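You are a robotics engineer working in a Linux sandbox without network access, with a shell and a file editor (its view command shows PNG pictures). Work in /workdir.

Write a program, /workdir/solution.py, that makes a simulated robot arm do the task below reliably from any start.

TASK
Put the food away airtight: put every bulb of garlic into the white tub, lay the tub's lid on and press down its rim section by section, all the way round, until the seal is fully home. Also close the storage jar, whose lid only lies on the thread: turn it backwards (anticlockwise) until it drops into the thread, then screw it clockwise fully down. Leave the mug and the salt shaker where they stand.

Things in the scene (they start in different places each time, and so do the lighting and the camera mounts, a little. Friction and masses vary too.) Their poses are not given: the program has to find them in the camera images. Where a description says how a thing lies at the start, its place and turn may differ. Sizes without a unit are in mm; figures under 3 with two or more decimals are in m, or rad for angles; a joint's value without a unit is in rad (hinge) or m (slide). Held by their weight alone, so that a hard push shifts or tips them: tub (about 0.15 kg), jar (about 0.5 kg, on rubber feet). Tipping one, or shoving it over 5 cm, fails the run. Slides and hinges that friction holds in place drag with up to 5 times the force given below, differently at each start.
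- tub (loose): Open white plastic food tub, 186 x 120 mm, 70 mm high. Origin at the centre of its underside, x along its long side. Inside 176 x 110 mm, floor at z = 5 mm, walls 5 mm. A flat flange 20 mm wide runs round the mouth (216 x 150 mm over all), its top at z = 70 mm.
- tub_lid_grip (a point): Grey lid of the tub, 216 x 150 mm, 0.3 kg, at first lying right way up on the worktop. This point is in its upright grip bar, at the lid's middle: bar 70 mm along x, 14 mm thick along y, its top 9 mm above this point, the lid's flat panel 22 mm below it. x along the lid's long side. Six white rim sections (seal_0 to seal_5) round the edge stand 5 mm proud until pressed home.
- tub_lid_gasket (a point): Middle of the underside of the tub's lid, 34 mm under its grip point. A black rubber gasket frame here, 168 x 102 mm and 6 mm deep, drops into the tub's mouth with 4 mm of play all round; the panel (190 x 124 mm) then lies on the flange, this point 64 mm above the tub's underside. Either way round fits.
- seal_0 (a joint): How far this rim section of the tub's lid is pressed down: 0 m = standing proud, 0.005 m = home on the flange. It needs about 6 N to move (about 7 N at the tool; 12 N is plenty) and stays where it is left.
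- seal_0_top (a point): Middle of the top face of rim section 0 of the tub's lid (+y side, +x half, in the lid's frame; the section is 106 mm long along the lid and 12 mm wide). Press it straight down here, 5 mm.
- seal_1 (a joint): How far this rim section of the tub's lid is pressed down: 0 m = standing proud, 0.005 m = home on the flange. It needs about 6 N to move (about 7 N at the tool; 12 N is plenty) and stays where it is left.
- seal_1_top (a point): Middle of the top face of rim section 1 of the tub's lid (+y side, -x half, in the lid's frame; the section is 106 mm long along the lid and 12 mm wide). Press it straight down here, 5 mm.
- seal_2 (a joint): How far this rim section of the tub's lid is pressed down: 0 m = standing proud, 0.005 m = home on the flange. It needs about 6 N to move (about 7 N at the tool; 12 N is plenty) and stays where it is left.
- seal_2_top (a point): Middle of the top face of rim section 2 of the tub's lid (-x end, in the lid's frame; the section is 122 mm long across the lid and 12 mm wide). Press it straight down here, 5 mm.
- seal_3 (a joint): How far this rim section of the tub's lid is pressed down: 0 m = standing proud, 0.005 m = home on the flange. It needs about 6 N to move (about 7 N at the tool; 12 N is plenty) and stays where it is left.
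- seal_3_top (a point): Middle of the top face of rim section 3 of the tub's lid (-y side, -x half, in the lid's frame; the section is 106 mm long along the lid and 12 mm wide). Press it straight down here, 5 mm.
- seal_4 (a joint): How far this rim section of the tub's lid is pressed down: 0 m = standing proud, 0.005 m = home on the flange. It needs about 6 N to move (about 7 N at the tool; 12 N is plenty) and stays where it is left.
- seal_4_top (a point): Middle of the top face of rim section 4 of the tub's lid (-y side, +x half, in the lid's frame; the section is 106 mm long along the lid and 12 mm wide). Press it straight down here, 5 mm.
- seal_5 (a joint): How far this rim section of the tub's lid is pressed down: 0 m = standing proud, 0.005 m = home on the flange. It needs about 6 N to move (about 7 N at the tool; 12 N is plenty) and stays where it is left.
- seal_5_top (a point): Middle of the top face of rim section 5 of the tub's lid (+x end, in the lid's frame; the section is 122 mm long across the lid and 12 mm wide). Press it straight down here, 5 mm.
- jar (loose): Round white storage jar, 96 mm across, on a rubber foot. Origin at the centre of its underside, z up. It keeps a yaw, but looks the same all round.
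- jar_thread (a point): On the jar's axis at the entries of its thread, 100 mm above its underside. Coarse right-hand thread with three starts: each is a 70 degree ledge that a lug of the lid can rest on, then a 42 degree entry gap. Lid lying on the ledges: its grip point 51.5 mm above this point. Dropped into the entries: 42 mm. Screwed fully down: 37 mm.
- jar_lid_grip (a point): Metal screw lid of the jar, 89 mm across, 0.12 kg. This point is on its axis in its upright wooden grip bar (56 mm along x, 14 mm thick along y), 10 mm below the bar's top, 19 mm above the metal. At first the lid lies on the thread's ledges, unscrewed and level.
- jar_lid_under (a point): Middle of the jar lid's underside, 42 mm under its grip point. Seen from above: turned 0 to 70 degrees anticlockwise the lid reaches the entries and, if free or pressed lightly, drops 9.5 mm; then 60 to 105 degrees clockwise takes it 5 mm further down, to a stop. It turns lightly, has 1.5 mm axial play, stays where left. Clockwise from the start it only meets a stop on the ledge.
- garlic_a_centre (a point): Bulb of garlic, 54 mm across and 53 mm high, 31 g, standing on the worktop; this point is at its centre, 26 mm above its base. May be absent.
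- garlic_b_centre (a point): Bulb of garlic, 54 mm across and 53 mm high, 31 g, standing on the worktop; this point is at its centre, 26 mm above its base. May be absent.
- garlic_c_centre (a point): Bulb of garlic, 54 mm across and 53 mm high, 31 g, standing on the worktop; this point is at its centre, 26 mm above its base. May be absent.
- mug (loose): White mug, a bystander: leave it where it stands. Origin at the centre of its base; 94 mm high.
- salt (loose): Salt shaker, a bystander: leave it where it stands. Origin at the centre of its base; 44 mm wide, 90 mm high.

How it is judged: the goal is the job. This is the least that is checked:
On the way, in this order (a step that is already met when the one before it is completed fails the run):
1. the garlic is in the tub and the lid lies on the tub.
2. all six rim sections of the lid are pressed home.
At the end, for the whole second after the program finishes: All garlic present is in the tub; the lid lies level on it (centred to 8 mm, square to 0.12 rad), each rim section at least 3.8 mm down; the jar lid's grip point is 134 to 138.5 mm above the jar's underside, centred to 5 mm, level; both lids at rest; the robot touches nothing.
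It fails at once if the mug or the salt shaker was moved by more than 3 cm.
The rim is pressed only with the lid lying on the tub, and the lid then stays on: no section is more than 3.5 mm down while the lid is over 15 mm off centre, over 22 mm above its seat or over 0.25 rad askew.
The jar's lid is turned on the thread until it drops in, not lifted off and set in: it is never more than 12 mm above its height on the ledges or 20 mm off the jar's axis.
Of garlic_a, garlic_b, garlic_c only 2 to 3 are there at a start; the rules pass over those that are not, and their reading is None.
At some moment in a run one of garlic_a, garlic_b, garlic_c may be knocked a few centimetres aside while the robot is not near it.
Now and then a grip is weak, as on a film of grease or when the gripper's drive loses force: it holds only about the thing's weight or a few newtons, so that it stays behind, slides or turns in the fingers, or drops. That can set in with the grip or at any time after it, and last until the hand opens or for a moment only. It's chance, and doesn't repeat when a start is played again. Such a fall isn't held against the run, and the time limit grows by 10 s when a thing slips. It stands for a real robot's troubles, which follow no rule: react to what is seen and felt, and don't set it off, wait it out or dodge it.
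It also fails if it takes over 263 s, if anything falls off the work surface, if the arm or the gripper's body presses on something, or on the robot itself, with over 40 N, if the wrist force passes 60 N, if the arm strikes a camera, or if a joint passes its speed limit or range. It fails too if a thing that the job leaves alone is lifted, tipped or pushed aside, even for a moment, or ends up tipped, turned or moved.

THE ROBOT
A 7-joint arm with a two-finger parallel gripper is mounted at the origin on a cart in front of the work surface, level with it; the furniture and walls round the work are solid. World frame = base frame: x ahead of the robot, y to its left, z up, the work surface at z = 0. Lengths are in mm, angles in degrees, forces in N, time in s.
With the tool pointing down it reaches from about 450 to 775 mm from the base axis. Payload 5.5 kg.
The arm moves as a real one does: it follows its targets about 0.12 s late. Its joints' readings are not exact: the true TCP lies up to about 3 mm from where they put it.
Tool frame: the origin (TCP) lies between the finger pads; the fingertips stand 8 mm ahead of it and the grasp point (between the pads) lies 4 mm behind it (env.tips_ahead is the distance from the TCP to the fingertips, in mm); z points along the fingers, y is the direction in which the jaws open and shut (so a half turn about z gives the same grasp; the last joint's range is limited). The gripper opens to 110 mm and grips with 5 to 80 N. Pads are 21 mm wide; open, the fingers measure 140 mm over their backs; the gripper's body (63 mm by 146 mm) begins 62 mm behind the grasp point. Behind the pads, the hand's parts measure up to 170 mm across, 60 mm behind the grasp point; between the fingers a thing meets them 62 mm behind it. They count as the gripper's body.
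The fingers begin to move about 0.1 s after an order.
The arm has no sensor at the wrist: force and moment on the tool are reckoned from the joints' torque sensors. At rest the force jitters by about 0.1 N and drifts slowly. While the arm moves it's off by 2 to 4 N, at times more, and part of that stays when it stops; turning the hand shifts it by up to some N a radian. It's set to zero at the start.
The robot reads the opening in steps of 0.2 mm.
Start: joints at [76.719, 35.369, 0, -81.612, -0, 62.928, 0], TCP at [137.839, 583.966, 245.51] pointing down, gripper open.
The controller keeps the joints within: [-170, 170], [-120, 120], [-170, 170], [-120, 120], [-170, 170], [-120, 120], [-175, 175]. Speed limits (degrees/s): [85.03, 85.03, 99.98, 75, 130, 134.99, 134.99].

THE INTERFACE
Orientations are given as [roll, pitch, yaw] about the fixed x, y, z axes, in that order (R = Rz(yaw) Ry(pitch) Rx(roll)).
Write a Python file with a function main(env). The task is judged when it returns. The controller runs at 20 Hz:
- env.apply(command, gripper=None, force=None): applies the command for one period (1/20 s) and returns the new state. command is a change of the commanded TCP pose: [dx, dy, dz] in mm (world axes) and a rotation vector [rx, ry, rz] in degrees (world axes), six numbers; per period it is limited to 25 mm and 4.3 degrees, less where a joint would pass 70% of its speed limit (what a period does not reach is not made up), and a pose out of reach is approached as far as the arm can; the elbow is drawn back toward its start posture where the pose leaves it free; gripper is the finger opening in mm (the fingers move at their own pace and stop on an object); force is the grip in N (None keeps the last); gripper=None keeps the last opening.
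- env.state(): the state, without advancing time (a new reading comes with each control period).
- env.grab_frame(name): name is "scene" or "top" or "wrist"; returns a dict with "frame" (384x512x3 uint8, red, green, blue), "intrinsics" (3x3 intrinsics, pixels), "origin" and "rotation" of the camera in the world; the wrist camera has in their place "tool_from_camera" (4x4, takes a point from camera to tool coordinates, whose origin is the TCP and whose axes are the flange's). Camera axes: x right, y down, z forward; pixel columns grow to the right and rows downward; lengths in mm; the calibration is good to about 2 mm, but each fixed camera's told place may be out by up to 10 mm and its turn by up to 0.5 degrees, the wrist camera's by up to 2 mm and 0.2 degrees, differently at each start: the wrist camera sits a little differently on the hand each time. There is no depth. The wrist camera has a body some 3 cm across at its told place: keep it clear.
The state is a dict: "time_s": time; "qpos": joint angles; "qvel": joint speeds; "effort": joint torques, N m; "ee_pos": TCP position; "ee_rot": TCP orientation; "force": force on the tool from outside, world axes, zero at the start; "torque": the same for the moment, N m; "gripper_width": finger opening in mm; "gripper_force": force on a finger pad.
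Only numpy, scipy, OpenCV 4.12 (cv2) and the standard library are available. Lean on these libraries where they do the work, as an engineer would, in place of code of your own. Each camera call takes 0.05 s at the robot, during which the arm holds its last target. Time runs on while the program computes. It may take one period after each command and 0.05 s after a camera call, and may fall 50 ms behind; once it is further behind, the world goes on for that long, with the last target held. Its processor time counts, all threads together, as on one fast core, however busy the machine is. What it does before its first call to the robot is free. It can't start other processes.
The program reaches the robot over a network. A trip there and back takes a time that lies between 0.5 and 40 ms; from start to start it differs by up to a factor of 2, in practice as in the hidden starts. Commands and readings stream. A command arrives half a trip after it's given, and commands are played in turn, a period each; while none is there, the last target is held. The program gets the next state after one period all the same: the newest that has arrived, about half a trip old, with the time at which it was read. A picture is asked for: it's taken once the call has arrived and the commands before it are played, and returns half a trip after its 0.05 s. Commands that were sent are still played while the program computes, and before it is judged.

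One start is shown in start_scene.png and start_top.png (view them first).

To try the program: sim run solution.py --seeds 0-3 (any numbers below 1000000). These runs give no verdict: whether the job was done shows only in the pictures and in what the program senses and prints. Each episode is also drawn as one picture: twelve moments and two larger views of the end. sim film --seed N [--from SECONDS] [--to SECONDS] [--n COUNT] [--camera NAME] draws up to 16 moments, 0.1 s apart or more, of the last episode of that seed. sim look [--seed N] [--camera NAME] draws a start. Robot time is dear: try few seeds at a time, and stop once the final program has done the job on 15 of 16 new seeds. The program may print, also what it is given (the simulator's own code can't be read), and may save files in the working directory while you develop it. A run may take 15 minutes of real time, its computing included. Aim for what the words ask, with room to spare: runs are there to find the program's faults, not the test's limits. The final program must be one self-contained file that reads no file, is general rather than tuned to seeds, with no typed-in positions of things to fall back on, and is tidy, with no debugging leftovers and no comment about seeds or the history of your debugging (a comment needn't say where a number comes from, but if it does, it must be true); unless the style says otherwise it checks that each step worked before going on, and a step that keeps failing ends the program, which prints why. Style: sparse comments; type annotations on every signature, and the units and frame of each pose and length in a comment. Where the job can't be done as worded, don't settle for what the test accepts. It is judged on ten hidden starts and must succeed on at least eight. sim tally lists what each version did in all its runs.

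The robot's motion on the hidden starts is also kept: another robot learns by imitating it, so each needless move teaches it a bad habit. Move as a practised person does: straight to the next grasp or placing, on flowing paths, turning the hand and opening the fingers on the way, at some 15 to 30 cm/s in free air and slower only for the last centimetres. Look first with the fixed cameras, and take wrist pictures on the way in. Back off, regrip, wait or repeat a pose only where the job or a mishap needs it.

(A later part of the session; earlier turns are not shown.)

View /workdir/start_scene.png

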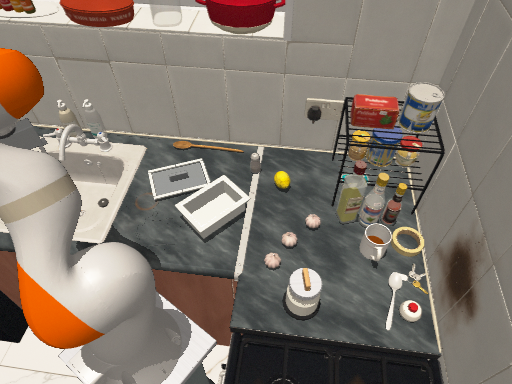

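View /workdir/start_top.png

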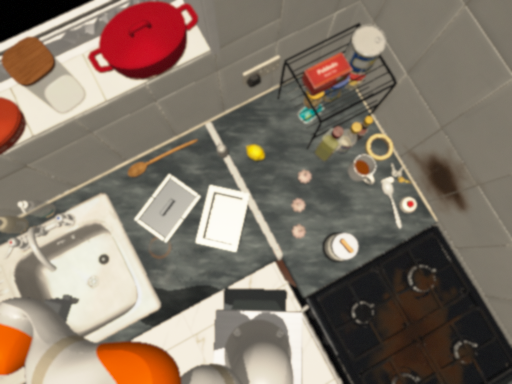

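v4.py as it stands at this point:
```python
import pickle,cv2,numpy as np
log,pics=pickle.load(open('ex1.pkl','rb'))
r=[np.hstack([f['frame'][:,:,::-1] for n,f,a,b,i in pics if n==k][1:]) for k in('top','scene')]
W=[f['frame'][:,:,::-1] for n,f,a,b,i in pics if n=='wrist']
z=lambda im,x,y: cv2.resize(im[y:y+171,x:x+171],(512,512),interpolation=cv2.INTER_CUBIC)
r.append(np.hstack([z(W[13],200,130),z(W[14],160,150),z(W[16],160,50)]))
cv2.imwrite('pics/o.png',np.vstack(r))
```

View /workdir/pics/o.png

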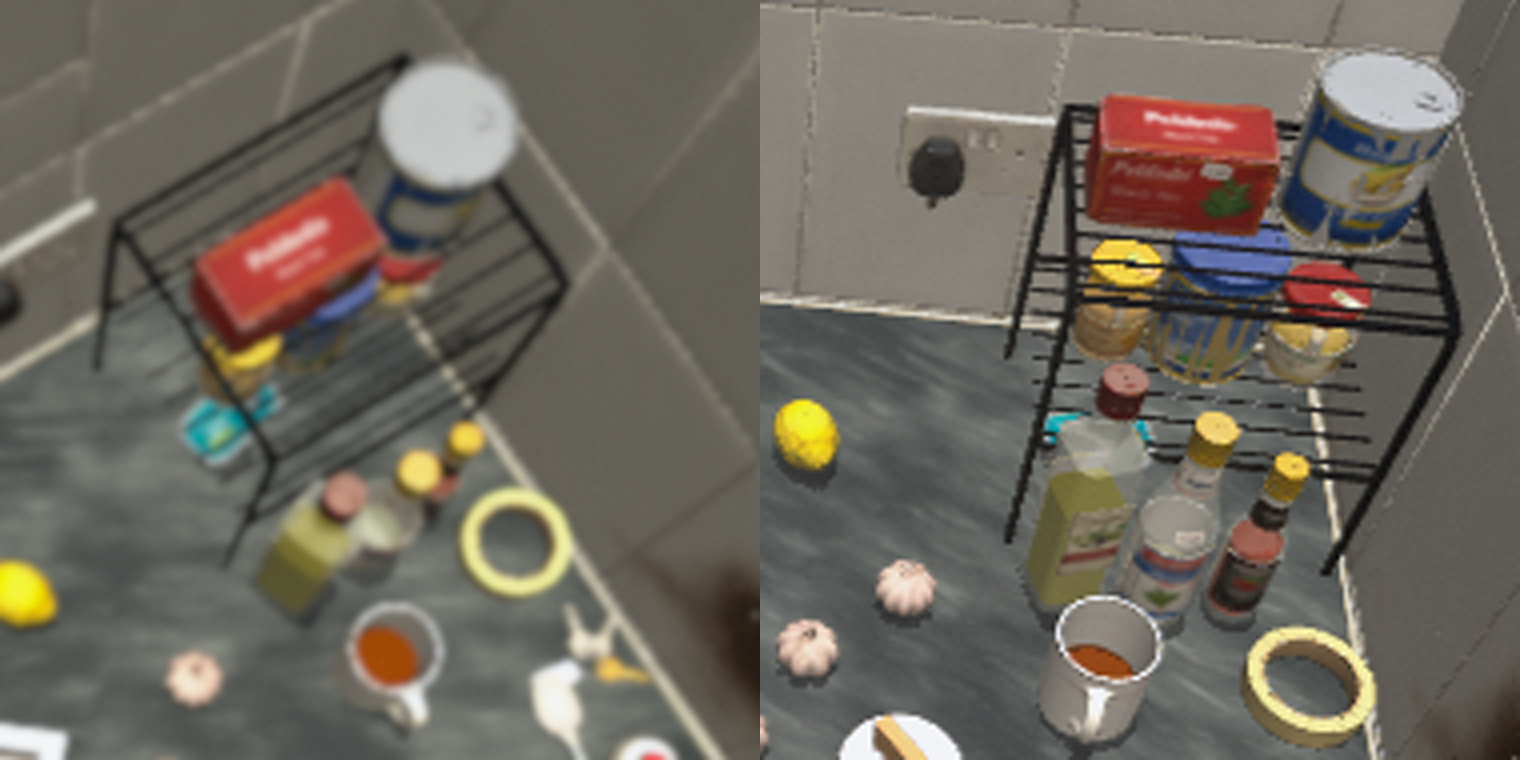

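```bash
cd /workdir; cat > part_vision.py <<'E'
"""Put the garlic into the tub, seal the tub's lid and screw the jar shut.

Lengths are in mm, angles in degrees, forces in N and times in s. Poses are in the world
(robot base) frame unless a comment names another frame. The hand's heading is the azimuth of
its camera side when it points down; the jaws move square to it.
"""
from __future__ import annotations

from collections.abc import Callable, Sequence
from dataclasses import dataclass, replace
from functools import cached_property
from typing import Any

import cv2
import numpy as np
from scipy import ndimage, optimize
from scipy.spatial.distance import cdist
from scipy.spatial.transform import Rotation

Array = np.ndarray
UP = np.array([0.0, 0.0, 1.0])

# Tub, mm in its own frame: origin at the centre of the flange's top, x along the long side.
TUB_HEIGHT = 70.0
TUB_FLOOR = 5.0  # above the worktop
FLANGE_HALF = (108.0, 75.0)
MOUTH_HALF = (88.0, 55.0)

# Tub lid, mm in its own frame: origin at the grip point, x along the bar.
LID_GRIP_HEIGHT = 34.0  # above the worktop when it lies there
LID_SEATED_HEIGHT = 98.0  # above the worktop when it lies on the tub
RIM_TOP = -17.0
RIM_WIDTH = 12.0
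SEAL_TRAVEL = 5.0
SEALS = np.array([[54, 69], [-54, 69], [-102, 0], [-54, -69], [54, -69], [102, 0]], float)

# Jar lid, mm in its own frame: origin at the grip point, x along the bar.
JAR_OPEN_HEIGHT = 151.5  # above the worktop
JAR_SHUT_HEIGHT = 137.0  # above the worktop
JAR_RADIUS = 48.0
JAR_BAR_HALF = (28.0, 7.0)
JAR_BAR_TOP = 10.0
JAR_METAL_TOP = -19.0

BULB_RADIUS = 27.0  # mm
BULB_HEIGHT = 26.0  # mm from its base to its centre

# Plan views are world-frame grids (mm) over the part of the worktop in front of the robot.
CELL = 4.0
GRID = np.stack(np.meshgrid(np.arange(250, 900, CELL), np.arange(-640, 640, CELL), indexing="ij"), -1)
RANGE = np.linalg.norm(GRID, axis=-1)
IN_REACH = (RANGE > 380) & (RANGE < 800)


class Failure(Exception):
    """A step of the job could not be done."""


@dataclass(frozen=True)
class Pose:
    """Position (mm) and orientation of a frame in its parent, the world unless noted."""

    pos: Array
    rot: Rotation

    @staticmethod
    def level(xy: Sequence[float], z: float, yaw: float) -> Pose:
        return Pose(np.array([xy[0], xy[1], z], float), Rotation.from_euler("z", yaw, degrees=True))

    def __matmul__(self, other: Pose) -> Pose:
        return Pose(self.apply(other.pos), self.rot * other.rot)

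    def apply(self, points: Array | Sequence[float]) -> Array:
        return np.asarray(points, float) @ self.rot.as_matrix().T + self.pos

    def inv(self) -> Pose:
        return Pose(-self.rot.inv().apply(self.pos), self.rot.inv())

    def shifted(self, offset: Array) -> Pose:
        return Pose(self.pos + offset, self.rot)

    @property
    def yaw(self) -> float:
        return azimuth(self.rot.as_matrix()[:, 0])

    @property
    def tilt(self) -> float:
        return float(np.degrees(np.arccos(min(1.0, abs(self.rot.as_matrix()[2, 2])))))


def azimuth(vector: Array) -> float:
    return float(np.degrees(np.arctan2(vector[1], vector[0])))


def wrap(angle: float | Array, period: float = 360.0) -> float | Array:
    return (angle + period / 2) % period - period / 2


def rectangle(half: Sequence[float], z: float, inset: float = 0.0) -> Array:
    """Corners (mm, object frame) of a level rectangle, in order round it."""
    x, y = half[0] - inset, half[1] - inset
    return np.array([[x, y, z], [-x, y, z], [-x, -y, z], [x, -y, z]])


def along(corners: Array, count: int) -> Array:
    """Evenly spread points, count per side, on a closed polygon."""
    share = ((np.arange(count) + 0.5) / count)[None, :, None]
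    sides = np.roll(corners, -1, 0) - corners
    return (corners[:, None] + share * sides[:, None]).reshape(-1, corners.shape[1])


def box_distance(points: Array, half: Sequence[float]) -> Array:
    """Signed distance (mm) of planar points from a rectangle centred on their origin."""
    excess = np.abs(points[..., :2]) - half
    return np.linalg.norm(np.maximum(excess, 0), axis=-1) + np.minimum(excess.max(-1), 0)


# ---------------------------------------------------------------- vision


@dataclass
class View:
    """A picture with its camera's intrinsics (pixels) and world pose."""

    image: Array
    intrinsics: Array
    camera: Pose
    hidden: Array | None = None

    @cached_property
    def logs(self) -> Array:
        return cv2.log(cv2.GaussianBlur(self.image.astype(np.float32), (0, 0), 0.7) + 6)

    @cached_property
    def grey(self) -> Array:
        return cv2.GaussianBlur(cv2.cvtColor(self.image, cv2.COLOR_RGB2GRAY).astype(np.float32), (0, 0), 0.7)

    @cached_property
    def red(self) -> Array:
        return self.logs[..., 0] - self.logs[..., 1]

    @cached_property
    def yellow(self) -> Array:
        return self.logs[..., 1] - self.logs[..., 2]

    def project(self, points: Array) -> Array:
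        rays = (points - self.camera.pos) @ (self.intrinsics @ self.camera.rot.as_matrix().T).T
        return rays[..., :2] / np.maximum(rays[..., 2:], 1.0)

    def sample(self, channel: Array, pixels: Array) -> Array:
        return cv2.remap(channel, pixels.astype(np.float32), None, cv2.INTER_LINEAR)

    def sees(self, pixels: Array) -> Array:
        clear = np.ones(self.image.shape[:2], np.float32)
        if self.hidden is not None:
            clear[self.hidden] = 0
        return self.sample(clear, pixels) > 0.99

    def plan(self, channel: Array, z: float) -> Array:
        """The channel resampled on GRID at height z (mm, world)."""
        plane = np.column_stack([[0, CELL, 0], [CELL, 0, 0], np.append(GRID[0, 0], z) - self.camera.pos])
        homography = self.intrinsics @ self.camera.rot.as_matrix().T @ plane
        return cv2.warpPerspective(channel, homography, RANGE.shape[::-1],
                                   flags=cv2.INTER_LINEAR | cv2.WARP_INVERSE_MAP)


@dataclass(frozen=True)
class Outline:
    """Convex point set (mm, object frame); sign is +1 if its silhouette is brighter inside."""

    points: Array
    sign: float = 1.0


@dataclass(frozen=True)
class Fit:
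    """A fitted world pose and the share of the visible outline that agrees with it."""

    pose: Pose
    support: float


TUB_MODEL = [Outline(rectangle(FLANGE_HALF, 0))]
LID_MODEL = [Outline(rectangle(FLANGE_HALF, RIM_TOP)), Outline(rectangle(FLANGE_HALF, RIM_TOP, RIM_WIDTH), -1)]
BAR_MODEL = [Outline(np.vstack([rectangle(JAR_BAR_HALF, z, 0.5) for z in (JAR_BAR_TOP - 1, JAR_METAL_TOP)]))]


def silhouette(view: View, pose: Pose, outline: Outline) -> tuple[Array, Array]:
    """Points (mm, object frame) on an outline's silhouette and their outward image normals."""
    pixels = view.project(pose.apply(outline.points))
    hull = cv2.convexHull(pixels.astype(np.float32), returnPoints=False)[:, 0]
    points, normals = [], []
    for a, b in zip(hull, np.roll(hull, -1)):
        side = pixels[b] - pixels[a]
        length = np.linalg.norm(side) + 1e-6
        count = int(np.clip(length / 3, 1, 24))
        share = (np.arange(count)[:, None] + 0.5) / count
        points.append(outline.points[a] + share * (outline.points[b] - outline.points[a]))
        normals.append(np.tile([side[1] / length, -side[0] / length], (count, 1)))
    return np.vstack(points), np.vstack(normals)


def fit_edges(view: View, channel: Array, model: Sequence[Outline], pose: Pose, contrast: float,
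              search: Sequence[float], slack: Sequence[float]) -> Fit:
    """Refine a pose by pulling the model's outlines onto the channel's edges.

    search holds each pass's range (mm, at the object). slack is how far the pose may plausibly
    be off: x, y, z (mm) and turns (degrees) about the world axes.
    """
    start, slack, step = pose, np.asarray(slack, float), np.zeros(6)
    scale = view.intrinsics[0, 0] / np.linalg.norm(pose.pos - view.camera.pos)

    def moved(change: Array) -> Pose:
        return Pose(start.pos + change[:3], Rotation.from_rotvec(change[3:], degrees=True) * start.rot)

    for reach in search:
        parts = [silhouette(view, pose, outline) for outline in model]
        points, normals = (np.vstack(part) for part in zip(*parts))
        signs = np.concatenate([np.full(len(p), o.sign) for (p, _), o in zip(parts, model)])
        span = int(max(reach * scale, 2)) + 2
        offsets = np.arange(-span, span + 1)
        pixels = view.project(pose.apply(points))
        lines = pixels[:, None] + offsets[None, :, None] * normals[:, None]
        seen = view.sees(lines)
        fall = -np.gradient(view.sample(channel, lines), axis=1) * signs[:, None]
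        fall *= ndimage.minimum_filter1d(seen, 3, axis=1)
        best = (fall * np.exp(-0.5 * (offsets / span) ** 2))[:, 1:-1].argmax(1) + 1
        before, peak, after = (fall[np.arange(len(best)), best + k] for k in (-1, 0, 1))
        offset = offsets[best] + np.clip(0.5 * (after - before) / np.maximum(2 * peak - before - after, 1e-6), -1, 1)
        visible = seen[:, span]
        found = visible & (peak > contrast)
        if found.sum() < 12:
            return Fit(start, 0.0)
        edges = pixels + offset[:, None] * normals

        def misses(change: Array) -> Array:
            return ((view.project(moved(change).apply(points)) - edges) * normals).sum(1)[found]

        jacobian = optimize.approx_fprime(step, misses, 1e-3)
        base = misses(step) - jacobian @ step
        for tolerance in np.geomspace(span / 2, max(span / 8, 0.5), 6):
            weighted = jacobian.T / (1 + ((base + jacobian @ step) / tolerance) ** 2) ** 2
            step = -np.linalg.solve(weighted @ jacobian + np.diag(slack ** -2.0), weighted @ base)
        pose = moved(step)
    return Fit(pose, float((np.abs(misses(step)) < 1.5).sum() / visible.sum()))


def best_match(plan: Array, shape: Callable[[Array], Array], size: float, turn: float,
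               allowed: Array) -> tuple[Array, float, float]:
    """World xy (mm), yaw and score of a template, given as weights over object-frame points."""
    ticks = np.arange(-(size // CELL), size // CELL + 1) * CELL
    points = np.stack(np.meshgrid(ticks, ticks, [0.0], indexing="ij"), -1)[:, :, 0]
    matches = []
    for yaw in np.arange(-90, 90, turn):
        kernel = shape(Pose.level((0, 0), 0, -yaw).apply(points)).astype(np.float32)
        _, score, _, (column, row) = cv2.minMaxLoc(cv2.filter2D(plan, -1, kernel), allowed.astype(np.uint8))
        matches.append((GRID[row, column], float(yaw), score))
    return max(matches, key=lambda match: match[2])


def band(distance: Array, low: float, high: float) -> Array:
    """Averaging weights over the cells whose signed distance (mm) lies between two bounds."""
    inside = (distance >= low) & (distance < high)
    return inside / inside.sum()


def whiteness(view: View) -> Array:
    """0 for the worktop's brightness, 1 for that of the white things on it."""
    dark, bright = np.percentile(view.plan(view.grey, 0)[IN_REACH], (40, 97))
    return np.clip((view.grey - dark) / (bright - dark), 0, 1).astype(np.float32)


def find_tub_and_lid(top: View) -> tuple[Pose, Pose]:
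    """Both are white frames of one size; the tub's is the wider."""
    def lid_shape(points: Array) -> Array:
        d = box_distance(points, FLANGE_HALF)
        return band(d, -10, -2) - 0.5 * band(d, 4, 14) - 0.5 * band(d, -26, -16)

    def tub_shape(points: Array) -> Array:
        d = box_distance(points, FLANGE_HALF)
        return band(d, -18, -2) - band(d, 4, 14)

    white = whiteness(top)
    tub_xy, tub_yaw, tub_score = best_match(top.plan(white, TUB_HEIGHT), tub_shape, 148, 5, IN_REACH)
    apart = IN_REACH & (np.linalg.norm(GRID - tub_xy, axis=-1) > 120)
    lid_xy, lid_yaw, lid_score = best_match(top.plan(white, LID_GRIP_HEIGHT + RIM_TOP), lid_shape, 148, 5, apart)
    if tub_score < 0.45 or lid_score < 0.25:
        raise Failure("the tub and its lid were not both seen from above")
    return Pose.level(tub_xy, TUB_HEIGHT, tub_yaw), Pose.level(lid_xy, LID_GRIP_HEIGHT, lid_yaw)


def find_jar(top: View) -> Pose:
    """The jar's lid shows as a wooden bar on a bright, colourless disc."""
    def bar_shape(points: Array) -> Array:
        d = box_distance(points, JAR_BAR_HALF)
        return band(d, -10, 0) - band(d, 6, 14)

    height = JAR_OPEN_HEIGHT + JAR_BAR_TOP - 5
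    disc = cv2.getStructuringElement(cv2.MORPH_ELLIPSE, (19, 19)).astype(np.float32)
    bright = cv2.filter2D(top.plan(whiteness(top), height), -1, disc / disc.sum())
    wood = np.minimum(top.plan(top.yellow, height), 0.4)
    xy, yaw, score = best_match(wood, bar_shape, 48, 10, IN_REACH & (bright > 0.55))
    if score < 0.08:
        raise Failure("the jar was not seen from above")
    return Pose.level(xy, JAR_OPEN_HEIGHT, yaw)


def find_bulbs(view: View, height: float = BULB_HEIGHT) -> list[Array]:
    """World centres (mm) of the round pink things seen at the given height."""
    red, yellow, grey = (view.plan(channel, height) for channel in (view.red, view.yellow, view.grey))
    seen = IN_REACH & (grey > 0)
    tint = red - np.median(red[seen])
    pink = np.clip((tint - 0.07) / 0.08, 0, 1) * (tint < 0.4) * (yellow - np.median(yellow[seen]) < 0.2)
    ticks = np.arange(-12, 13) * CELL
    radius = np.hypot(*np.meshgrid(ticks, ticks))
    kernel = band(radius, 0, BULB_RADIUS - 3) - band(radius, BULB_RADIUS + 7, BULB_RADIUS + 19)
    score = cv2.filter2D((pink * (grey > 40)).astype(np.float32), -1, kernel.astype(np.float32))
    peaks = np.argwhere((score == ndimage.maximum_filter(score, 15)) & (score > 0.3) & seen)
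    return [np.append(GRID[row, column], [height,score[row,column]]) for row, column in peaks]
E
cat > t1.py <<'E'
import pickle,glob,cv2,numpy as np,time
from part_vision import *
cv2.setNumThreads(1)
np.set_printoptions(suppress=True,linewidth=200,precision=2)
fs=sorted(glob.glob('d/s*.pkl'))
D=[pickle.load(open(f,'rb')) for f in fs]
def V(f): return View(f['frame'],np.array(f['intrinsics']),Pose(np.array(f['origin']),Rotation.from_euler('xyz',f['rotation'],degrees=True)))
def tri(d,a,b):
    P=[];
    for n,uv in(('top',a),('scene',b)):
        v=V(d[n]);Rm=v.camera.rot.as_matrix().T;P.append(v.intrinsics@np.c_[Rm,-Rm@v.camera.pos])
    X=cv2.triangulatePoints(*P,np.array(a,float),np.array(b,float))[:,0];return X[:3]/X[3]
if __name__=='__main__':
  for a,b in (((226,565),(1008,543)),((272,462),(1073,297)),((342,496),(1125,378)),((418,470),(1215,428))):
    print(tri(D[3],np.array(a)/4+(250,10),(np.array(b)-(760,0))/4+(270,70)))
  for d in D:
    top,sc=V(d['top']),V(d['scene'])
    t=time.process_time();tub,lid=find_tub_and_lid(top);t1=time.process_time();jar=find_jar(top);t2=time.process_time();b=find_bulbs(top);t3=time.process_time()
    print('tub',tub.pos[:2],round(tub.yaw),'lid',lid.pos[:2],round(lid.yaw),'jar',jar.pos[:2],round(jar.yaw),np.array([t1-t,t2-t1,t3-t2]))
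    print('   ',*b,'|',*find_bulbs(sc))
    for v in(top,sc):
      t=time.process_time()
      f=fit_edges(v,v.grey,TUB_MODEL,tub,8,(30,14,6),(30,30,.1,.1,.1,5));g=fit_edges(v,v.grey,LID_MODEL,lid.shifted(f.pose.pos-tub.pos),6,(12,6),(30,30,.1,.1,.1,5))
      print('      ',f.pose.pos,round(f.pose.yaw,1),round(f.support,2),g.pose.pos,round(g.pose.yaw,1),round(g.support,2),round(time.process_time()-t,3))
E
python3 t1.py
```

```text
[ 756.06 -173.97    2.72]
[ 756.27 -170.99  303.17]
[ 738.14 -231.41  269.58]
[ 767.4  -301.27  236.59]
tub [434. 116.] 10 lid [510. 312.] -25 jar [ 382. -268.] -90 [0.3  0.08 0.01]
    [ 418.   -128.     26.      0.99] [ 546.   -544.     26.      0.32] [ 658.   -104.     26.      0.99] | [ 426.   -140.     26.      0.97] [ 666.   -120.     26.      0.85]
       [431.73 116.28  70.  ] 10.6 0.96 [508.92 312.24  34.  ] -26.5 1.0 0.009
       [442.61 104.11  70.  ] 10.4 0.95 [520.53 302.04  34.  ] -26.3 0.93 0.007
tub [446. 176.] -10 lid [558. 368.] -40 jar [ 434. -244.] 0 [0.29 0.07 0.01]
    [ 254.   -640.     26.      0.44] [ 450.   -132.     26.      0.96] [ 534. -160.   26.    1.] [ 554.   -564.     26.      0.34] [ 662.   -144.     26.      0.96] | [ 438.   -136.     26.      0.97] [ 530.   -160.     26.      0.85] [ 650.   -148.     26.      0.92]
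       [443.21 177.01  70.  ] -11.2 1.0 [559.09 368.22  34.  ] -38.2 1.0 0.009
       [437.26 179.22  70.  ] -11.8 0.94 [553.9  373.02  34.  ] -38.3 0.95 0.008
tub [418. 256.] -50 lid [442.   8.] 5 jar [ 506. -320.] -70 [0.3  0.07 0.01]
    [338.   368.    26.     0.33] [ 430.   -132.     26.      0.98] [ 530.   -112.     26.      0.99] [ 558.   -572.     26.      0.36] | [ 426.   -128.     26.      0.98] [ 526. -104.   26.    1.]
       [418.45 256.68  70.  ] -49.1 1.0 [438.21  14.25  34.  ] 2.8 0.36 0.009
       [392.96 241.93  70.  ] -49.0 0.72 [414.89  -5.89  34.  ] 5.3 0.27 0.008
tub [494.  84.] -10 lid [502. 348.] 50 jar [ 434. -244.] 70 [0.3  0.08 0.01]
    [ 266.   -640.     26.      0.31] [334.  380.   26.    0.3] [ 438.   -100.     26.      0.91] [ 538.   -100.     26.      0.93] [ 642.   -132.     26.      0.86] | [ 442.   -104.     26.      0.75] [ 538.   -104.     26.      0.89] [ 642.   -136.     26.      0.85]
       [494.49  84.23  70.  ] -10.1 0.96 [500.33 347.33  34.  ] 51.5 1.0 0.009
       [494.17  83.26  70.  ] -9.5 1.0 [497.92 349.27  34.  ] 52.2 1.0 0.008
tub [554. 180.] -10 lid [494. 408.] -5 jar [ 570. -364.] 50 [0.29 0.08 0.01]
    [ 250.   -636.     26.      0.42] [ 458.   -120.     26.      0.97] [ 550.   -132.     26.      0.94] [ 562.   -564.     26.      0.37] [ 658. -100.   26.    1.] | [ 442.   -116.     26.      0.91] [ 530.   -128.     26.      0.91] [638.   -96.    26.     0.98]
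       [550.44 182.26  70.  ] -9.4 0.95 [493.24 407.93  34.  ] -5.4 1.0 0.009
       [538.38 187.68  70.  ] -9.3 1.0 [481.48 416.22  34.  ] -5.5 0.99 0.008
tub [594. 116.] -5 lid [422. 336.] -80 jar [ 462. -320.] 70 [0.3  0.07 0.01]
    [ 258.   -640.     26.      0.44] [ 430.   -132.     26.      0.81] [ 542.   -148.     26.      0.87] [ 654.   -104.     26.      0.88] | [ 430.   -140.     26.      0.69] [ 542.   -152.     26.      0.77] [ 654.   -108.     26.      0.78] [658.   276.    26.     0.32]
       [594.05 114.96  70.  ] -5.4 0.98 [420.43 335.16  34.  ] -82.2 1.0 0.008
       [593.4  114.68  70.  ] -4.7 0.98 [417.77 334.38  34.  ] -81.5 1.0 0.007
tub [478. 192.] -5 lid [486. 392.] -25 jar [ 454. -300.] -40 [0.29 0.07 0.01]
    [ 254.   -640.     26.      0.38] [ 422.  -160.    26.     0.9] [ 550.   -164.     26.      0.93] [ 662.   -136.     26.      0.93] | [ 426.   -152.     26.      0.96] [ 554.   -156.     26.      0.82] [ 666.   -128.     26.      0.96]
       [477.98 191.72  70.  ] -2.9 1.0 [485.74 392.02  34.  ] -23.1 1.0 0.008
       [483.67 204.17  70.  ] -2.5 0.95 [492.4  406.69  34.  ] -23.1 0.94 0.008
tub [458.  80.] -5 lid [522. 300.] -40 jar [ 482. -248.] 60 [0.28 0.07 0.01]
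    [ 286.   -636.     26.      0.33] [342.  376.   26.    0.3] [ 454. -112.   26.    1.] [ 542.   -160.     26.      0.99] | [ 438.   -116.     26.      0.92] [ 526.   -156.     26.      0.88]
       [457.25  78.64  70.  ] -5.9 0.97 [524.27 298.68  34.  ] -42.0 1.0 0.008
       [447.83  78.64  70.  ] -6.6 0.98 [516.68 299.71  34.  ] -42.5 0.97 0.007
tub [586. 136.] 5 lid [470. 380.] 55 jar [ 490. -340.] 50 [0.27 0.07 0.01]
    [ 286.   -640.     26.      0.33] [354.   380.    26.     0.35] [ 438.   -116.     26.      0.99] [ 550. -112.   26.    1.] [ 678.   -104.     26.      0.99] | [330.   376.    26.     0.31] [ 422.   -116.     26.      0.99] [ 534.   -108.     26.      0.97] [ 662.   -100.     26.      0.94] [758.   140.    26.     0.39]
       [584.72 133.7   70.  ] 5.8 0.95 [470.03 380.89  34.  ] 55.4 1.0 0.008
       [573.54 139.64  70.  ] 6.4 0.98 [457.4  390.07  34.  ] 55.6 1.0 0.008
tub [442.  96.] 5 lid [522. 324.] -25 jar [ 458. -260.] 50 [0.28 0.07 0.01]
    [ 262.   -640.     26.      0.36] [342.   376.    26.     0.32] [ 554.   -164.     26.      0.77] [ 638.   -164.     26.      0.83] | [250.   608.    26.     0.36] [ 566.   -168.     26.      0.71] [ 646.   -164.     26.      0.88]
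       [442.72  97.41  70.  ] 6.6 0.97 [520.94 322.99  34.  ] -24.8 0.99 0.008
       [453.9   96.43  70.  ] 6.8 0.97 [531.98 321.79  34.  ] -24.4 0.99 0.008
tub [518.  12.] -10 lid [422. 312.] -35 jar [ 518. -244.] -90 [0.28 0.07 0.01]
    [ 262.   -496.     26.      0.42] [ 294.   -640.     26.      0.31] [ 422.   -112.     26.      0.92] [ 538.   -104.     26.      0.92] | [ 430.   -112.     26.      0.64] [ 542.   -104.     26.      0.61]
       [517.95  11.76  70.  ] -8.6 0.94 [423.7  311.62  34.  ] -34.4 1.0 0.008
       [526.04  16.07  70.  ] -8.5 0.98 [432.68 318.91  34.  ] -34.3 1.0 0.008
tub [542.  72.] -10 lid [522. 300.] -5 jar [ 466. -360.] -90 [0.28 0.07 0.01]
    [ 430.   -136.     26.      0.99] [ 542.   -564.     26.      0.42] [ 546.   -156.     26.      0.95] [ 634.   -128.     26.      0.95] | [ 426.   -140.     26.      0.99] [ 546. -160.   26.    1.] [ 634. -132.   26.    1.]
       [541.78  71.4   70.  ] -11.0 0.94 [521.68 299.03  34.  ] -6.7 1.0 0.009
       [542.32  66.62  70.  ] -10.8 1.0 [521.64 294.15  34.  ] -6.6 1.0 0.008
tub [518. 144.] -10 lid [418. 384.] 40 jar [ 422. -304.] -90 [0.28 0.07 0.01]
    [ 294.   -640.     26.      0.34] [434. -96.  26.   1.] [550. -96.  26.   1.] [642. -96.  26.   1.] | [ 434.   -108.     26.      0.98] [ 550.   -108.     26.      0.95] [ 638.   -112.     26.      0.96]
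       [516.22 144.33  70.  ] -7.7 0.98 [418.99 384.7   34.  ] 40.1 1.0 0.008
       [515.63 130.86  70.  ] -7.4 1.0 [418.28 370.64  34.  ] 40.4 1.0 0.008
tub [534.  60.] -5 lid [578. 304.] -65 jar [ 530. -368.] -70 [0.28 0.07 0.01]
    [ 250.   -640.     26.      0.34] [ 286.   -500.     26.      0.39] [ 302.   -636.     26.      0.42] [ 442.   -156.     26.      0.95] [ 546.   -112.     26.      0.95] [ 562.   -560.     26.      0.34] [670.   -96.    26.     0.98] | [ 430. -164.   26.    1.] [ 534. -116.   26.    1.] [ 658. -104.   26.    1.]
       [532.55  60.36  70.  ] -5.8 0.95 [577.46 302.54  34.  ] -64.4 1.0 0.009
       [524.36  54.05  70.  ] -5.6 1.0 [568.2  298.06  34.  ] -64.5 1.0 0.008
```

```bash
cd /workdir; python3 - <<'E'
s=open('part_vision.py').read()
a=s.index('def find_tub_and_lid'); b=s.index('def find_jar')
s=s[:a]+'''def find_tub_and_lid(top: View) -> tuple[Pose, Pose]:
    """Both are white frames of one size; the tub is white further in than the lid's rim."""
    def frame_shape(points: Array) -> Array:
        d = box_distance(points, FLANGE_HALF)
        return band(d, -11, -1) - band(d, 4, 14)

    def inner_brightness(frame: Pose) -> float:
        pixels = top.project(frame.apply(along(rectangle(FLANGE_HALF, 0, 18), 20)))
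        return float(np.percentile(top.sample(top.grey, pixels[None]), 85))

    height = TUB_HEIGHT / 2
    plan, allowed, frames = top.plan(whiteness(top), height), IN_REACH, []
    for _ in range(2):
        xy, yaw, score = best_match(plan, frame_shape, 144, 6, allowed)
        if score < 0.4:
            raise Failure("the tub and its lid were not both seen from above")
        frames.append(Pose.level(xy, height, yaw))
        allowed = allowed & (np.linalg.norm(GRID - xy, axis=-1) > 140)
    lid, tub = sorted(frames, key=inner_brightness)
    print('   inner',inner_brightness(lid),inner_brightness(tub),score)
    return Pose.level(tub.pos, TUB_HEIGHT, tub.yaw), Pose.level(lid.pos, LID_GRIP_HEIGHT, lid.yaw)


'''+s[b:]
s=s.replace("(score > 0.3) & seen)","(score > 0.5) & seen)").replace("np.append(GRID[row, column], [height,score[row,column]])","np.append(GRID[row, column], height)")
s+='''

def clutter(view: View) -> Array:
    """Image mask of whatever is not bare worktop: bright, coloured, or a thin black wire."""
    grey, red, yellow = (np.median(view.plan(c, 0)[IN_REACH]) for c in (view.grey, view.red, view.yellow))
    wire = cv2.morphologyEx(view.grey, cv2.MORPH_BLACKHAT, np.ones((5, 5), np.uint8)) > 0.2 * grey
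    mask = (view.grey > 1.4 * grey) | (np.abs(view.red - red) > 0.07) | (np.abs(view.yellow - yellow) > 0.15) | wire
    return cv2.dilate(mask.astype(np.uint8), np.ones((3, 3), np.uint8))


def height_map(views: Sequence[View]) -> Array:
    """Upper bound (mm) on the height of what stands on each GRID cell: the views' visual hull."""
    levels = np.arange(10, 320, 15)
    masks = [clutter(view) for view in views]
    filled = np.array([np.all([v.plan(m, z) for v, m in zip(views, masks)], 0) for z in levels])
    standing = filled & (np.cumsum(~filled, 0) <= 1)
    return (standing * (levels + 8)[:, None, None]).max(0)
'''
open('part_vision.py','w').write(s)
E
cat > t2.py <<'E'
from t1 import *
ims=[]
for d in D:
    top,sc=V(d['top']),V(d['scene'])
    tub,lid=find_tub_and_lid(top)
    f=[fit_edges(v,v.grey,TUB_MODEL,tub,8,(30,14,6),(30,30,.1,.1,.1,5)) for v in(top,sc)]
    print(f[0].pose.pos,f[0].support,f[1].support)
    sc=replace(sc,camera=sc.camera.shifted(f[0].pose.pos-f[1].pose.pos))
    t=time.process_time();h=height_map([top,sc]);print(time.process_time()-t)
    im=cv2.applyColorMap((h*0.75).astype('u1'),cv2.COLORMAP_JET)
    for b in find_bulbs(top): cv2.circle(im,(int((b[1]+640)/4),int((b[0]-250)/4)),7,(255,255,255))
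    ims.append(cv2.resize(im[::-1,::-1],None,fx=1.6,fy=1.6,interpolation=0))
ims.append(ims[0]*0)
cv2.imwrite('pics/o.png',np.vstack([np.hstack(ims[i:i+3]) for i in range(0,15,3)]))
E
python3 t2.py
```

View /workdir/pics/o.png

```text
   inner 173.94268798828125 245.80078125 0.659942626953125
[431.71 116.27  70.  ] 0.9552238805970149 0.9538461538461539
0.069220807
   inner 181.93638610839844 251.8622589111328 0.7323212623596191
[443.11 177.07  70.  ] 1.0 0.9375
0.05179506299999992
   inner 212.2848358154297 252.1981658935547 0.6381787061691284
[440.92  12.47  70.  ] 0.9375 1.0
0.049675692000000105
   inner 194.2119140625 244.99996948242188 0.676710307598114
[494.48  84.24  70.  ] 0.9552238805970149 1.0
0.05112366700000015
   inner 189.78363037109375 249.51846313476562 0.7010271549224854
[550.45 182.3   70.  ] 0.953125 1.0
0.06042204900000003
   inner 201.317138671875 244.96018981933594 0.6937370896339417
[594.06 114.95  70.  ] 0.984375 0.9833333333333333
0.055365675
   inner 195.7046356201172 242.9999542236328 0.6158139109611511
[477.99 191.72  70.  ] 1.0 0.9508196721311475
0.04911834800000037
   inner 174.29052734375 235.7548065185547 0.7003000974655151
[457.26  78.63  70.  ] 0.9701492537313433 0.984375
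0.054132802999999896
   inner 201.19984436035156 244.99839782714844 0.6824038028717041
[584.72 133.71  70.  ] 0.953125 0.9830508474576272
0.05442039199999993
   inner 212.66140747070312 240.9460906982422 0.7059975862503052
[442.72  97.42  70.  ] 0.96875 0.96875
0.05016653599999987
   inner 179.28822326660156 247.87344360351562 0.6932297945022583
[517.99  11.65  70.  ] 0.9375 0.984375
0.05466418799999939
   inner 157.70997619628906 243.49742126464844 0.7721776366233826
[541.8   71.35  70.  ] 0.9384615384615385 1.0
0.05473243299999986
   inner 172.45370483398438 244.99847412109375 0.6917134523391724
[516.23 144.32  70.  ] 0.984375 1.0
0.05163721700000057
   inner 183.04830932617188 248.22691345214844 0.6775544285774231
[532.55  60.35  70.  ] 0.953125 1.0
0.05254160700000021
```

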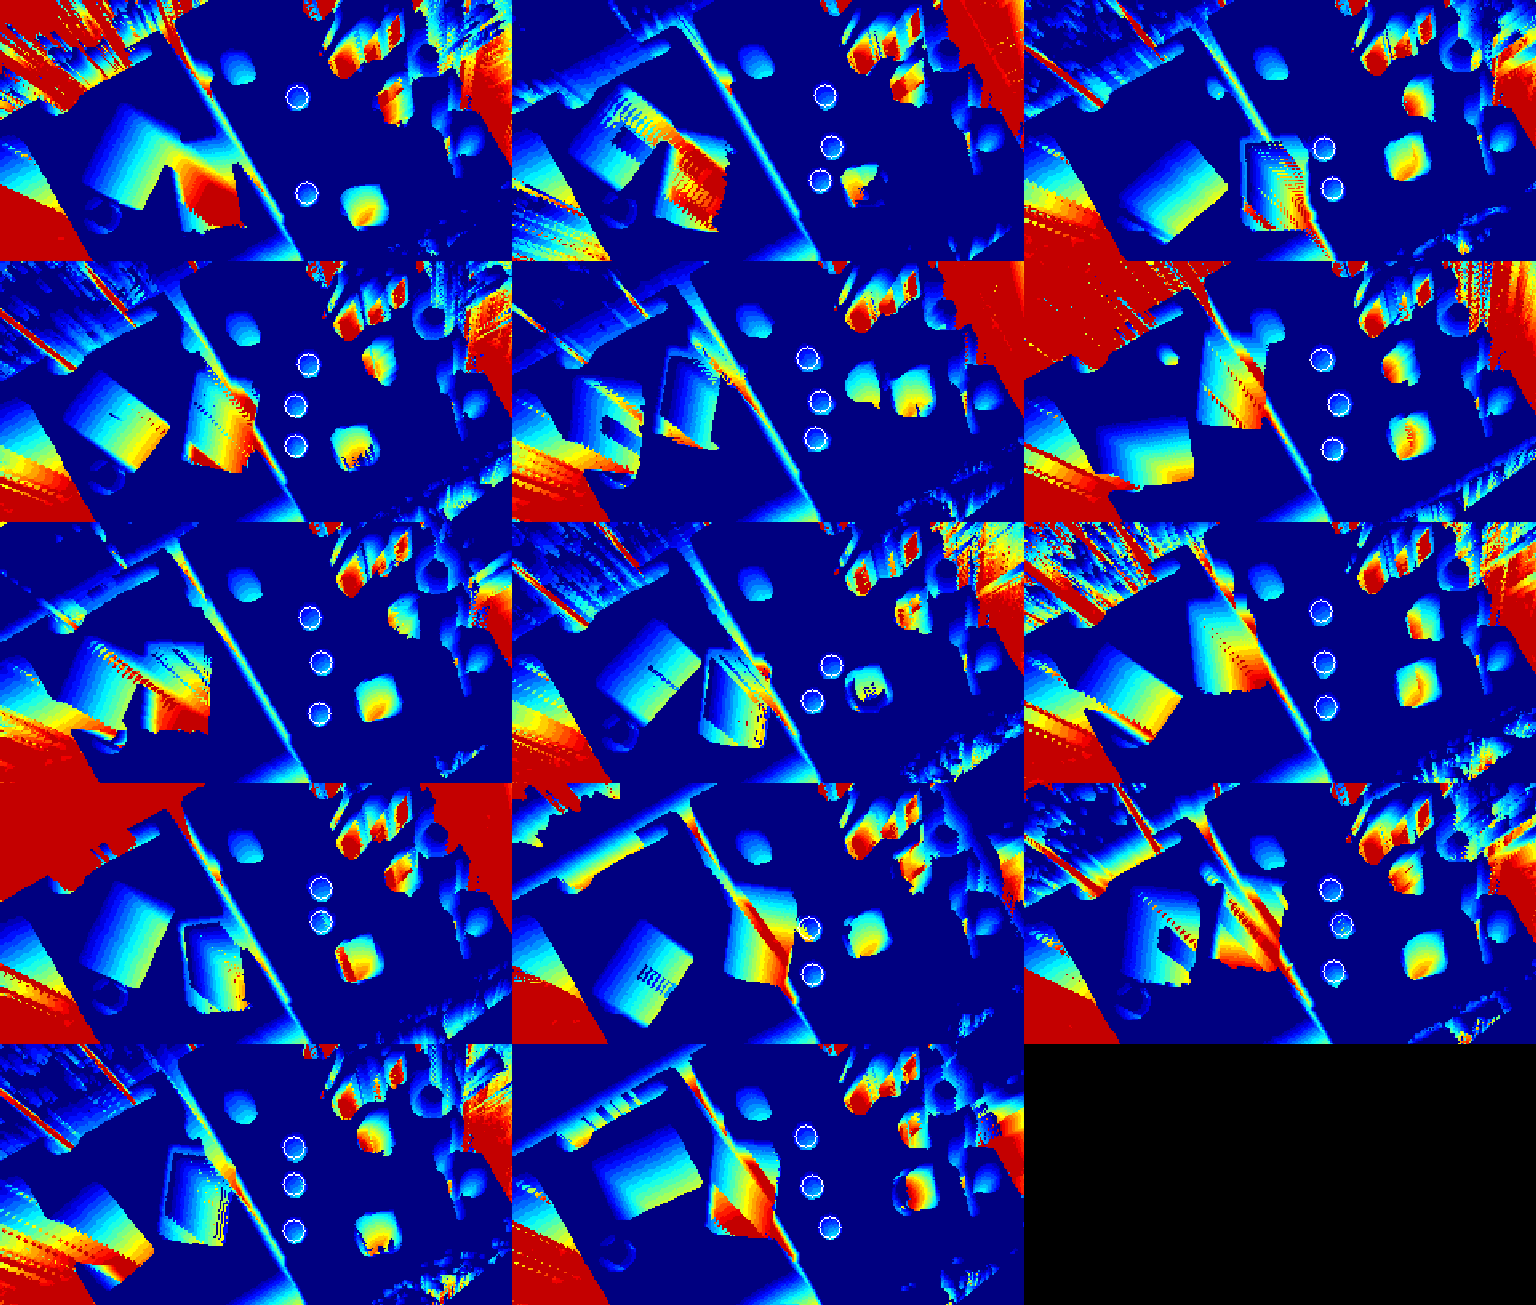

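```bash
cd /workdir; cat > t3.py <<'E'
from t1 import *
log,pics=pickle.load(open('ex1.pkl','rb'))
def P(s): return Pose(s['ee_pos'],Rotation.from_euler('xyz',s['ee_rot'],degrees=True))
def W(f,a,b,dt=0.05):
    al=1-dt/(b['time_s']-a['time_s']); A,B=P(a),P(b)
    T=np.array(f['tool_from_camera'])
    h=np.zeros((384,512),bool);h[312:]=1
    return View(f['frame'],np.array(f['intrinsics']),Pose(A.pos+al*(B.pos-A.pos),B.rot)@Pose(T[:3,3],Rotation.from_matrix(T[:3,:3])),h)
w=[p[1:4] for p in pics if p[0]=='wrist']
tub=Pose.level((550,182),70,-9.4);lid=Pose.level((493,408),34,-5.4)
if __name__=='__main__':
 for dt in(0.05,0.0):
  for i in (0,1,2,3,4,5,6,7,8,16):
    v=W(*w[i],dt)
    t=time.process_time()
    f=fit_edges(v,v.grey,TUB_MODEL,tub,4,(25,10,4),(30,30,5,.05,.05,5));t=time.process_time()-t
    g=fit_edges(v,v.grey,LID_MODEL,lid.shifted(np.array([-5,5,0])),4,(20,8,3),(30,30,10,.05,.05,5))
    h=fit_edges(v,v.grey,LID_MODEL,g.pose,4,(4,3),(30,30,10,10,10,5))
    print(i,f.pose.pos,round(f.pose.yaw,1),round(f.support,2),'|',g.pose.pos,round(g.pose.yaw,1),round(g.support,2),'|',h.pose.pos,round(h.pose.tilt,2),round(t,3))
 for i in (13,14,15):
    v=W(*w[i]);g=fit_edges(v,v.yellow,BAR_MODEL,Pose.level((570,-364),151.5,50),0.02,(25,10,4,2),(30,30,2,.05,.05,15));print(g.pose.pos,g.pose.yaw,g.support)
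 for i in (8,9,10,11,12): print(*find_bulbs(W(*w[i])))
E
python3 t3.py
```

```text
0 [542.22 177.64  70.16] -9.7 1.0 | [484.37 403.55  36.03] -6.1 0.99 | [484.39 403.52  36.04] 0.05 0.008
1 [542.43 176.83  70.16] -9.8 1.0 | [484.67 402.89  36.16] -6.1 0.98 | [484.74 402.86  36.1 ] 0.11 0.007
2 [542.79 174.55  69.54] -9.8 0.91 | [486.07 400.72  36.73] -6.0 0.89 | [485.95 400.6   36.37] 0.42 0.006
3 [543.4  175.07  69.58] -9.9 0.96 | [486.93 400.8   36.64] -5.9 0.85 | [486.73 400.9   36.1 ] 0.28 0.006
4 [543.51 176.37  69.17] -9.8 1.0 | [486.96 402.26  36.23] -5.9 0.82 | [486.74 402.65  35.37] 0.33 0.007
5 [543.4  177.4   69.01] -9.8 0.99 | [486.89 403.39  36.05] -5.9 0.84 | [486.67 403.82  35.16] 0.35 0.007
6 [543.13 177.39  69.36] -9.8 0.84 | [486.86 403.5   36.48] -5.9 0.96 | [485.7  405.92  31.33] 1.85 0.008
7 [543.27 176.83  69.35] -9.8 0.92 | [486.36 402.96  35.54] -5.4 0.98 | [485.31 405.66  29.83] 2.84 0.008
8 [544.07 176.71  69.28] -9.7 0.93 | [486.48 402.93  35.09] -5.6 1.0 | [483.65 408.47  25.2 ] 4.88 0.007
16 [550. 182.  70.] -9.4 0.0 | [484.05 403.68  35.55] -6.2 0.86 | [484.65 407.31  34.67] 5.14 0.003
0 [542.22 177.64  70.16] -9.7 1.0 | [484.37 403.55  36.03] -6.1 0.99 | [484.39 403.53  36.04] 0.04 0.007
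1 [543.81 170.3   70.23] -9.8 1.0 | [486.37 396.75  36.98] -6.1 0.98 | [486.45 396.71  36.93] 0.11 0.007
2 [545.59 164.38  70.9 ] -9.8 0.91 | [488.88 390.56  38.12] -6.0 0.89 | [488.75 390.43  37.74] 0.43 0.007
3 [546.03 165.42  70.88] -9.9 0.96 | [489.56 391.15  37.93] -5.9 0.85 | [489.37 391.24  37.45] 0.27 0.008
4 [544.73 171.85  69.78] -9.8 1.0 | [488.17 397.76  36.82] -5.9 0.82 | [487.96 398.13  35.98] 0.33 0.006
5 [543.4  177.39  69.01] -9.8 0.99 | [486.89 403.37  36.05] -5.9 0.84 | [486.67 403.81  35.19] 0.34 0.006
6 [543.13 177.39  69.35] -9.8 0.84 | [486.85 403.51  36.46] -5.9 0.96 | [485.69 405.96  31.27] 1.86 0.007
7 [543.72 170.57  70.43] -9.8 0.92 | [486.79 396.75  36.57] -5.4 0.98 | [485.77 399.37  31.  ] 2.78 0.007
8 [544.78 166.49  71.02] -9.7 0.93 | [487.18 392.75  36.82] -5.6 1.0 | [484.35 398.25  26.95] 4.89 0.007
16 [550. 182.  70.] -9.4 0.0 | [484.03 403.64  35.67] -6.1 0.85 | [484.67 407.49  34.64] 5.37 0.002
[ 565.74 -370.53  151.19] 45.3973636009445 0.75
[ 571.93 -370.19  151.29] 37.25918939490537 0.5483870967741935
[ 567.82 -368.24  151.36] 48.275752872780004 0.4852941176470588
[ 450. -120.   26.] [ 538. -136.   26.] [ 646. -104.   26.]
[ 542. -136.   26.] [ 650. -104.   26.]
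[ 454. -124.   26.] [ 542. -136.   26.] [ 650. -108.   26.]
[ 454. -124.   26.] [ 542. -136.   26.] [ 650. -108.   26.]
[ 546. -136.   26.]
```

```bash
cd /workdir; cat > t4.py <<'E'
from t3 import *
ims=[]
for i in (0,5,16):
    v=W(*w[i],0.058)
    M=[Outline(rectangle(FLANGE_HALF,-14))]
    g=fit_edges(v,v.grey,M,lid.shifted(np.array([-5,5,0])),4,(20,8,3),(30,30,10,.05,.05,5))
    h=fit_edges(v,v.grey,M,g.pose,4,(4,3),(30,30,10,10,10,5))
    print(g.pose.pos,g.pose.yaw,g.support,h.pose.pos,h.pose.rot.as_rotvec(degrees=True),h.support)
im=cv2.resize(v.image[...,::-1],None,fx=3,fy=3,interpolation=cv2.INTER_CUBIC)
for ins in (0,12):
  for p in v.project(g.pose.apply(along(rectangle(FLANGE_HALF,-14,ins),20))): cv2.circle(im,tuple((p*3+1).round().astype(int)),2,(0,0,255),-1)
T=np.array(w[16][0]['tool_from_camera']);vt=replace(v,camera=Pose(T[:3,3],Rotation.from_matrix(T[:3,:3])))
for x in(-10.5,10.5):
  for y in(-35,-20,20,35):
    for z in(8,-22,-64):
      p=vt.project(np.array([x,y,z]));cv2.circle(im,tuple((p*3+1).round().astype(int)),3,(0,255,0),-1)
cv2.imwrite('pics/o.png',im)
E
python3 t4.py
```

View /workdir/pics/o.png

```text
[483.99 403.35  32.05] -6.023235690910113 1.0 [483.87 403.25  32.2 ] [ 0.21 -0.18 -6.02] 1.0
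[486.   404.13  31.64] -5.817196764282218 0.8229166666666666 [486.08 403.61  32.81] [-0.36 -0.4  -6.  ] 0.8229166666666666
[483.67 403.36  32.43] -5.987506111786596 0.8676470588235294 [483.59 403.09  32.47] [ 0.39 -0.14 -5.98] 0.8529411764705882
```

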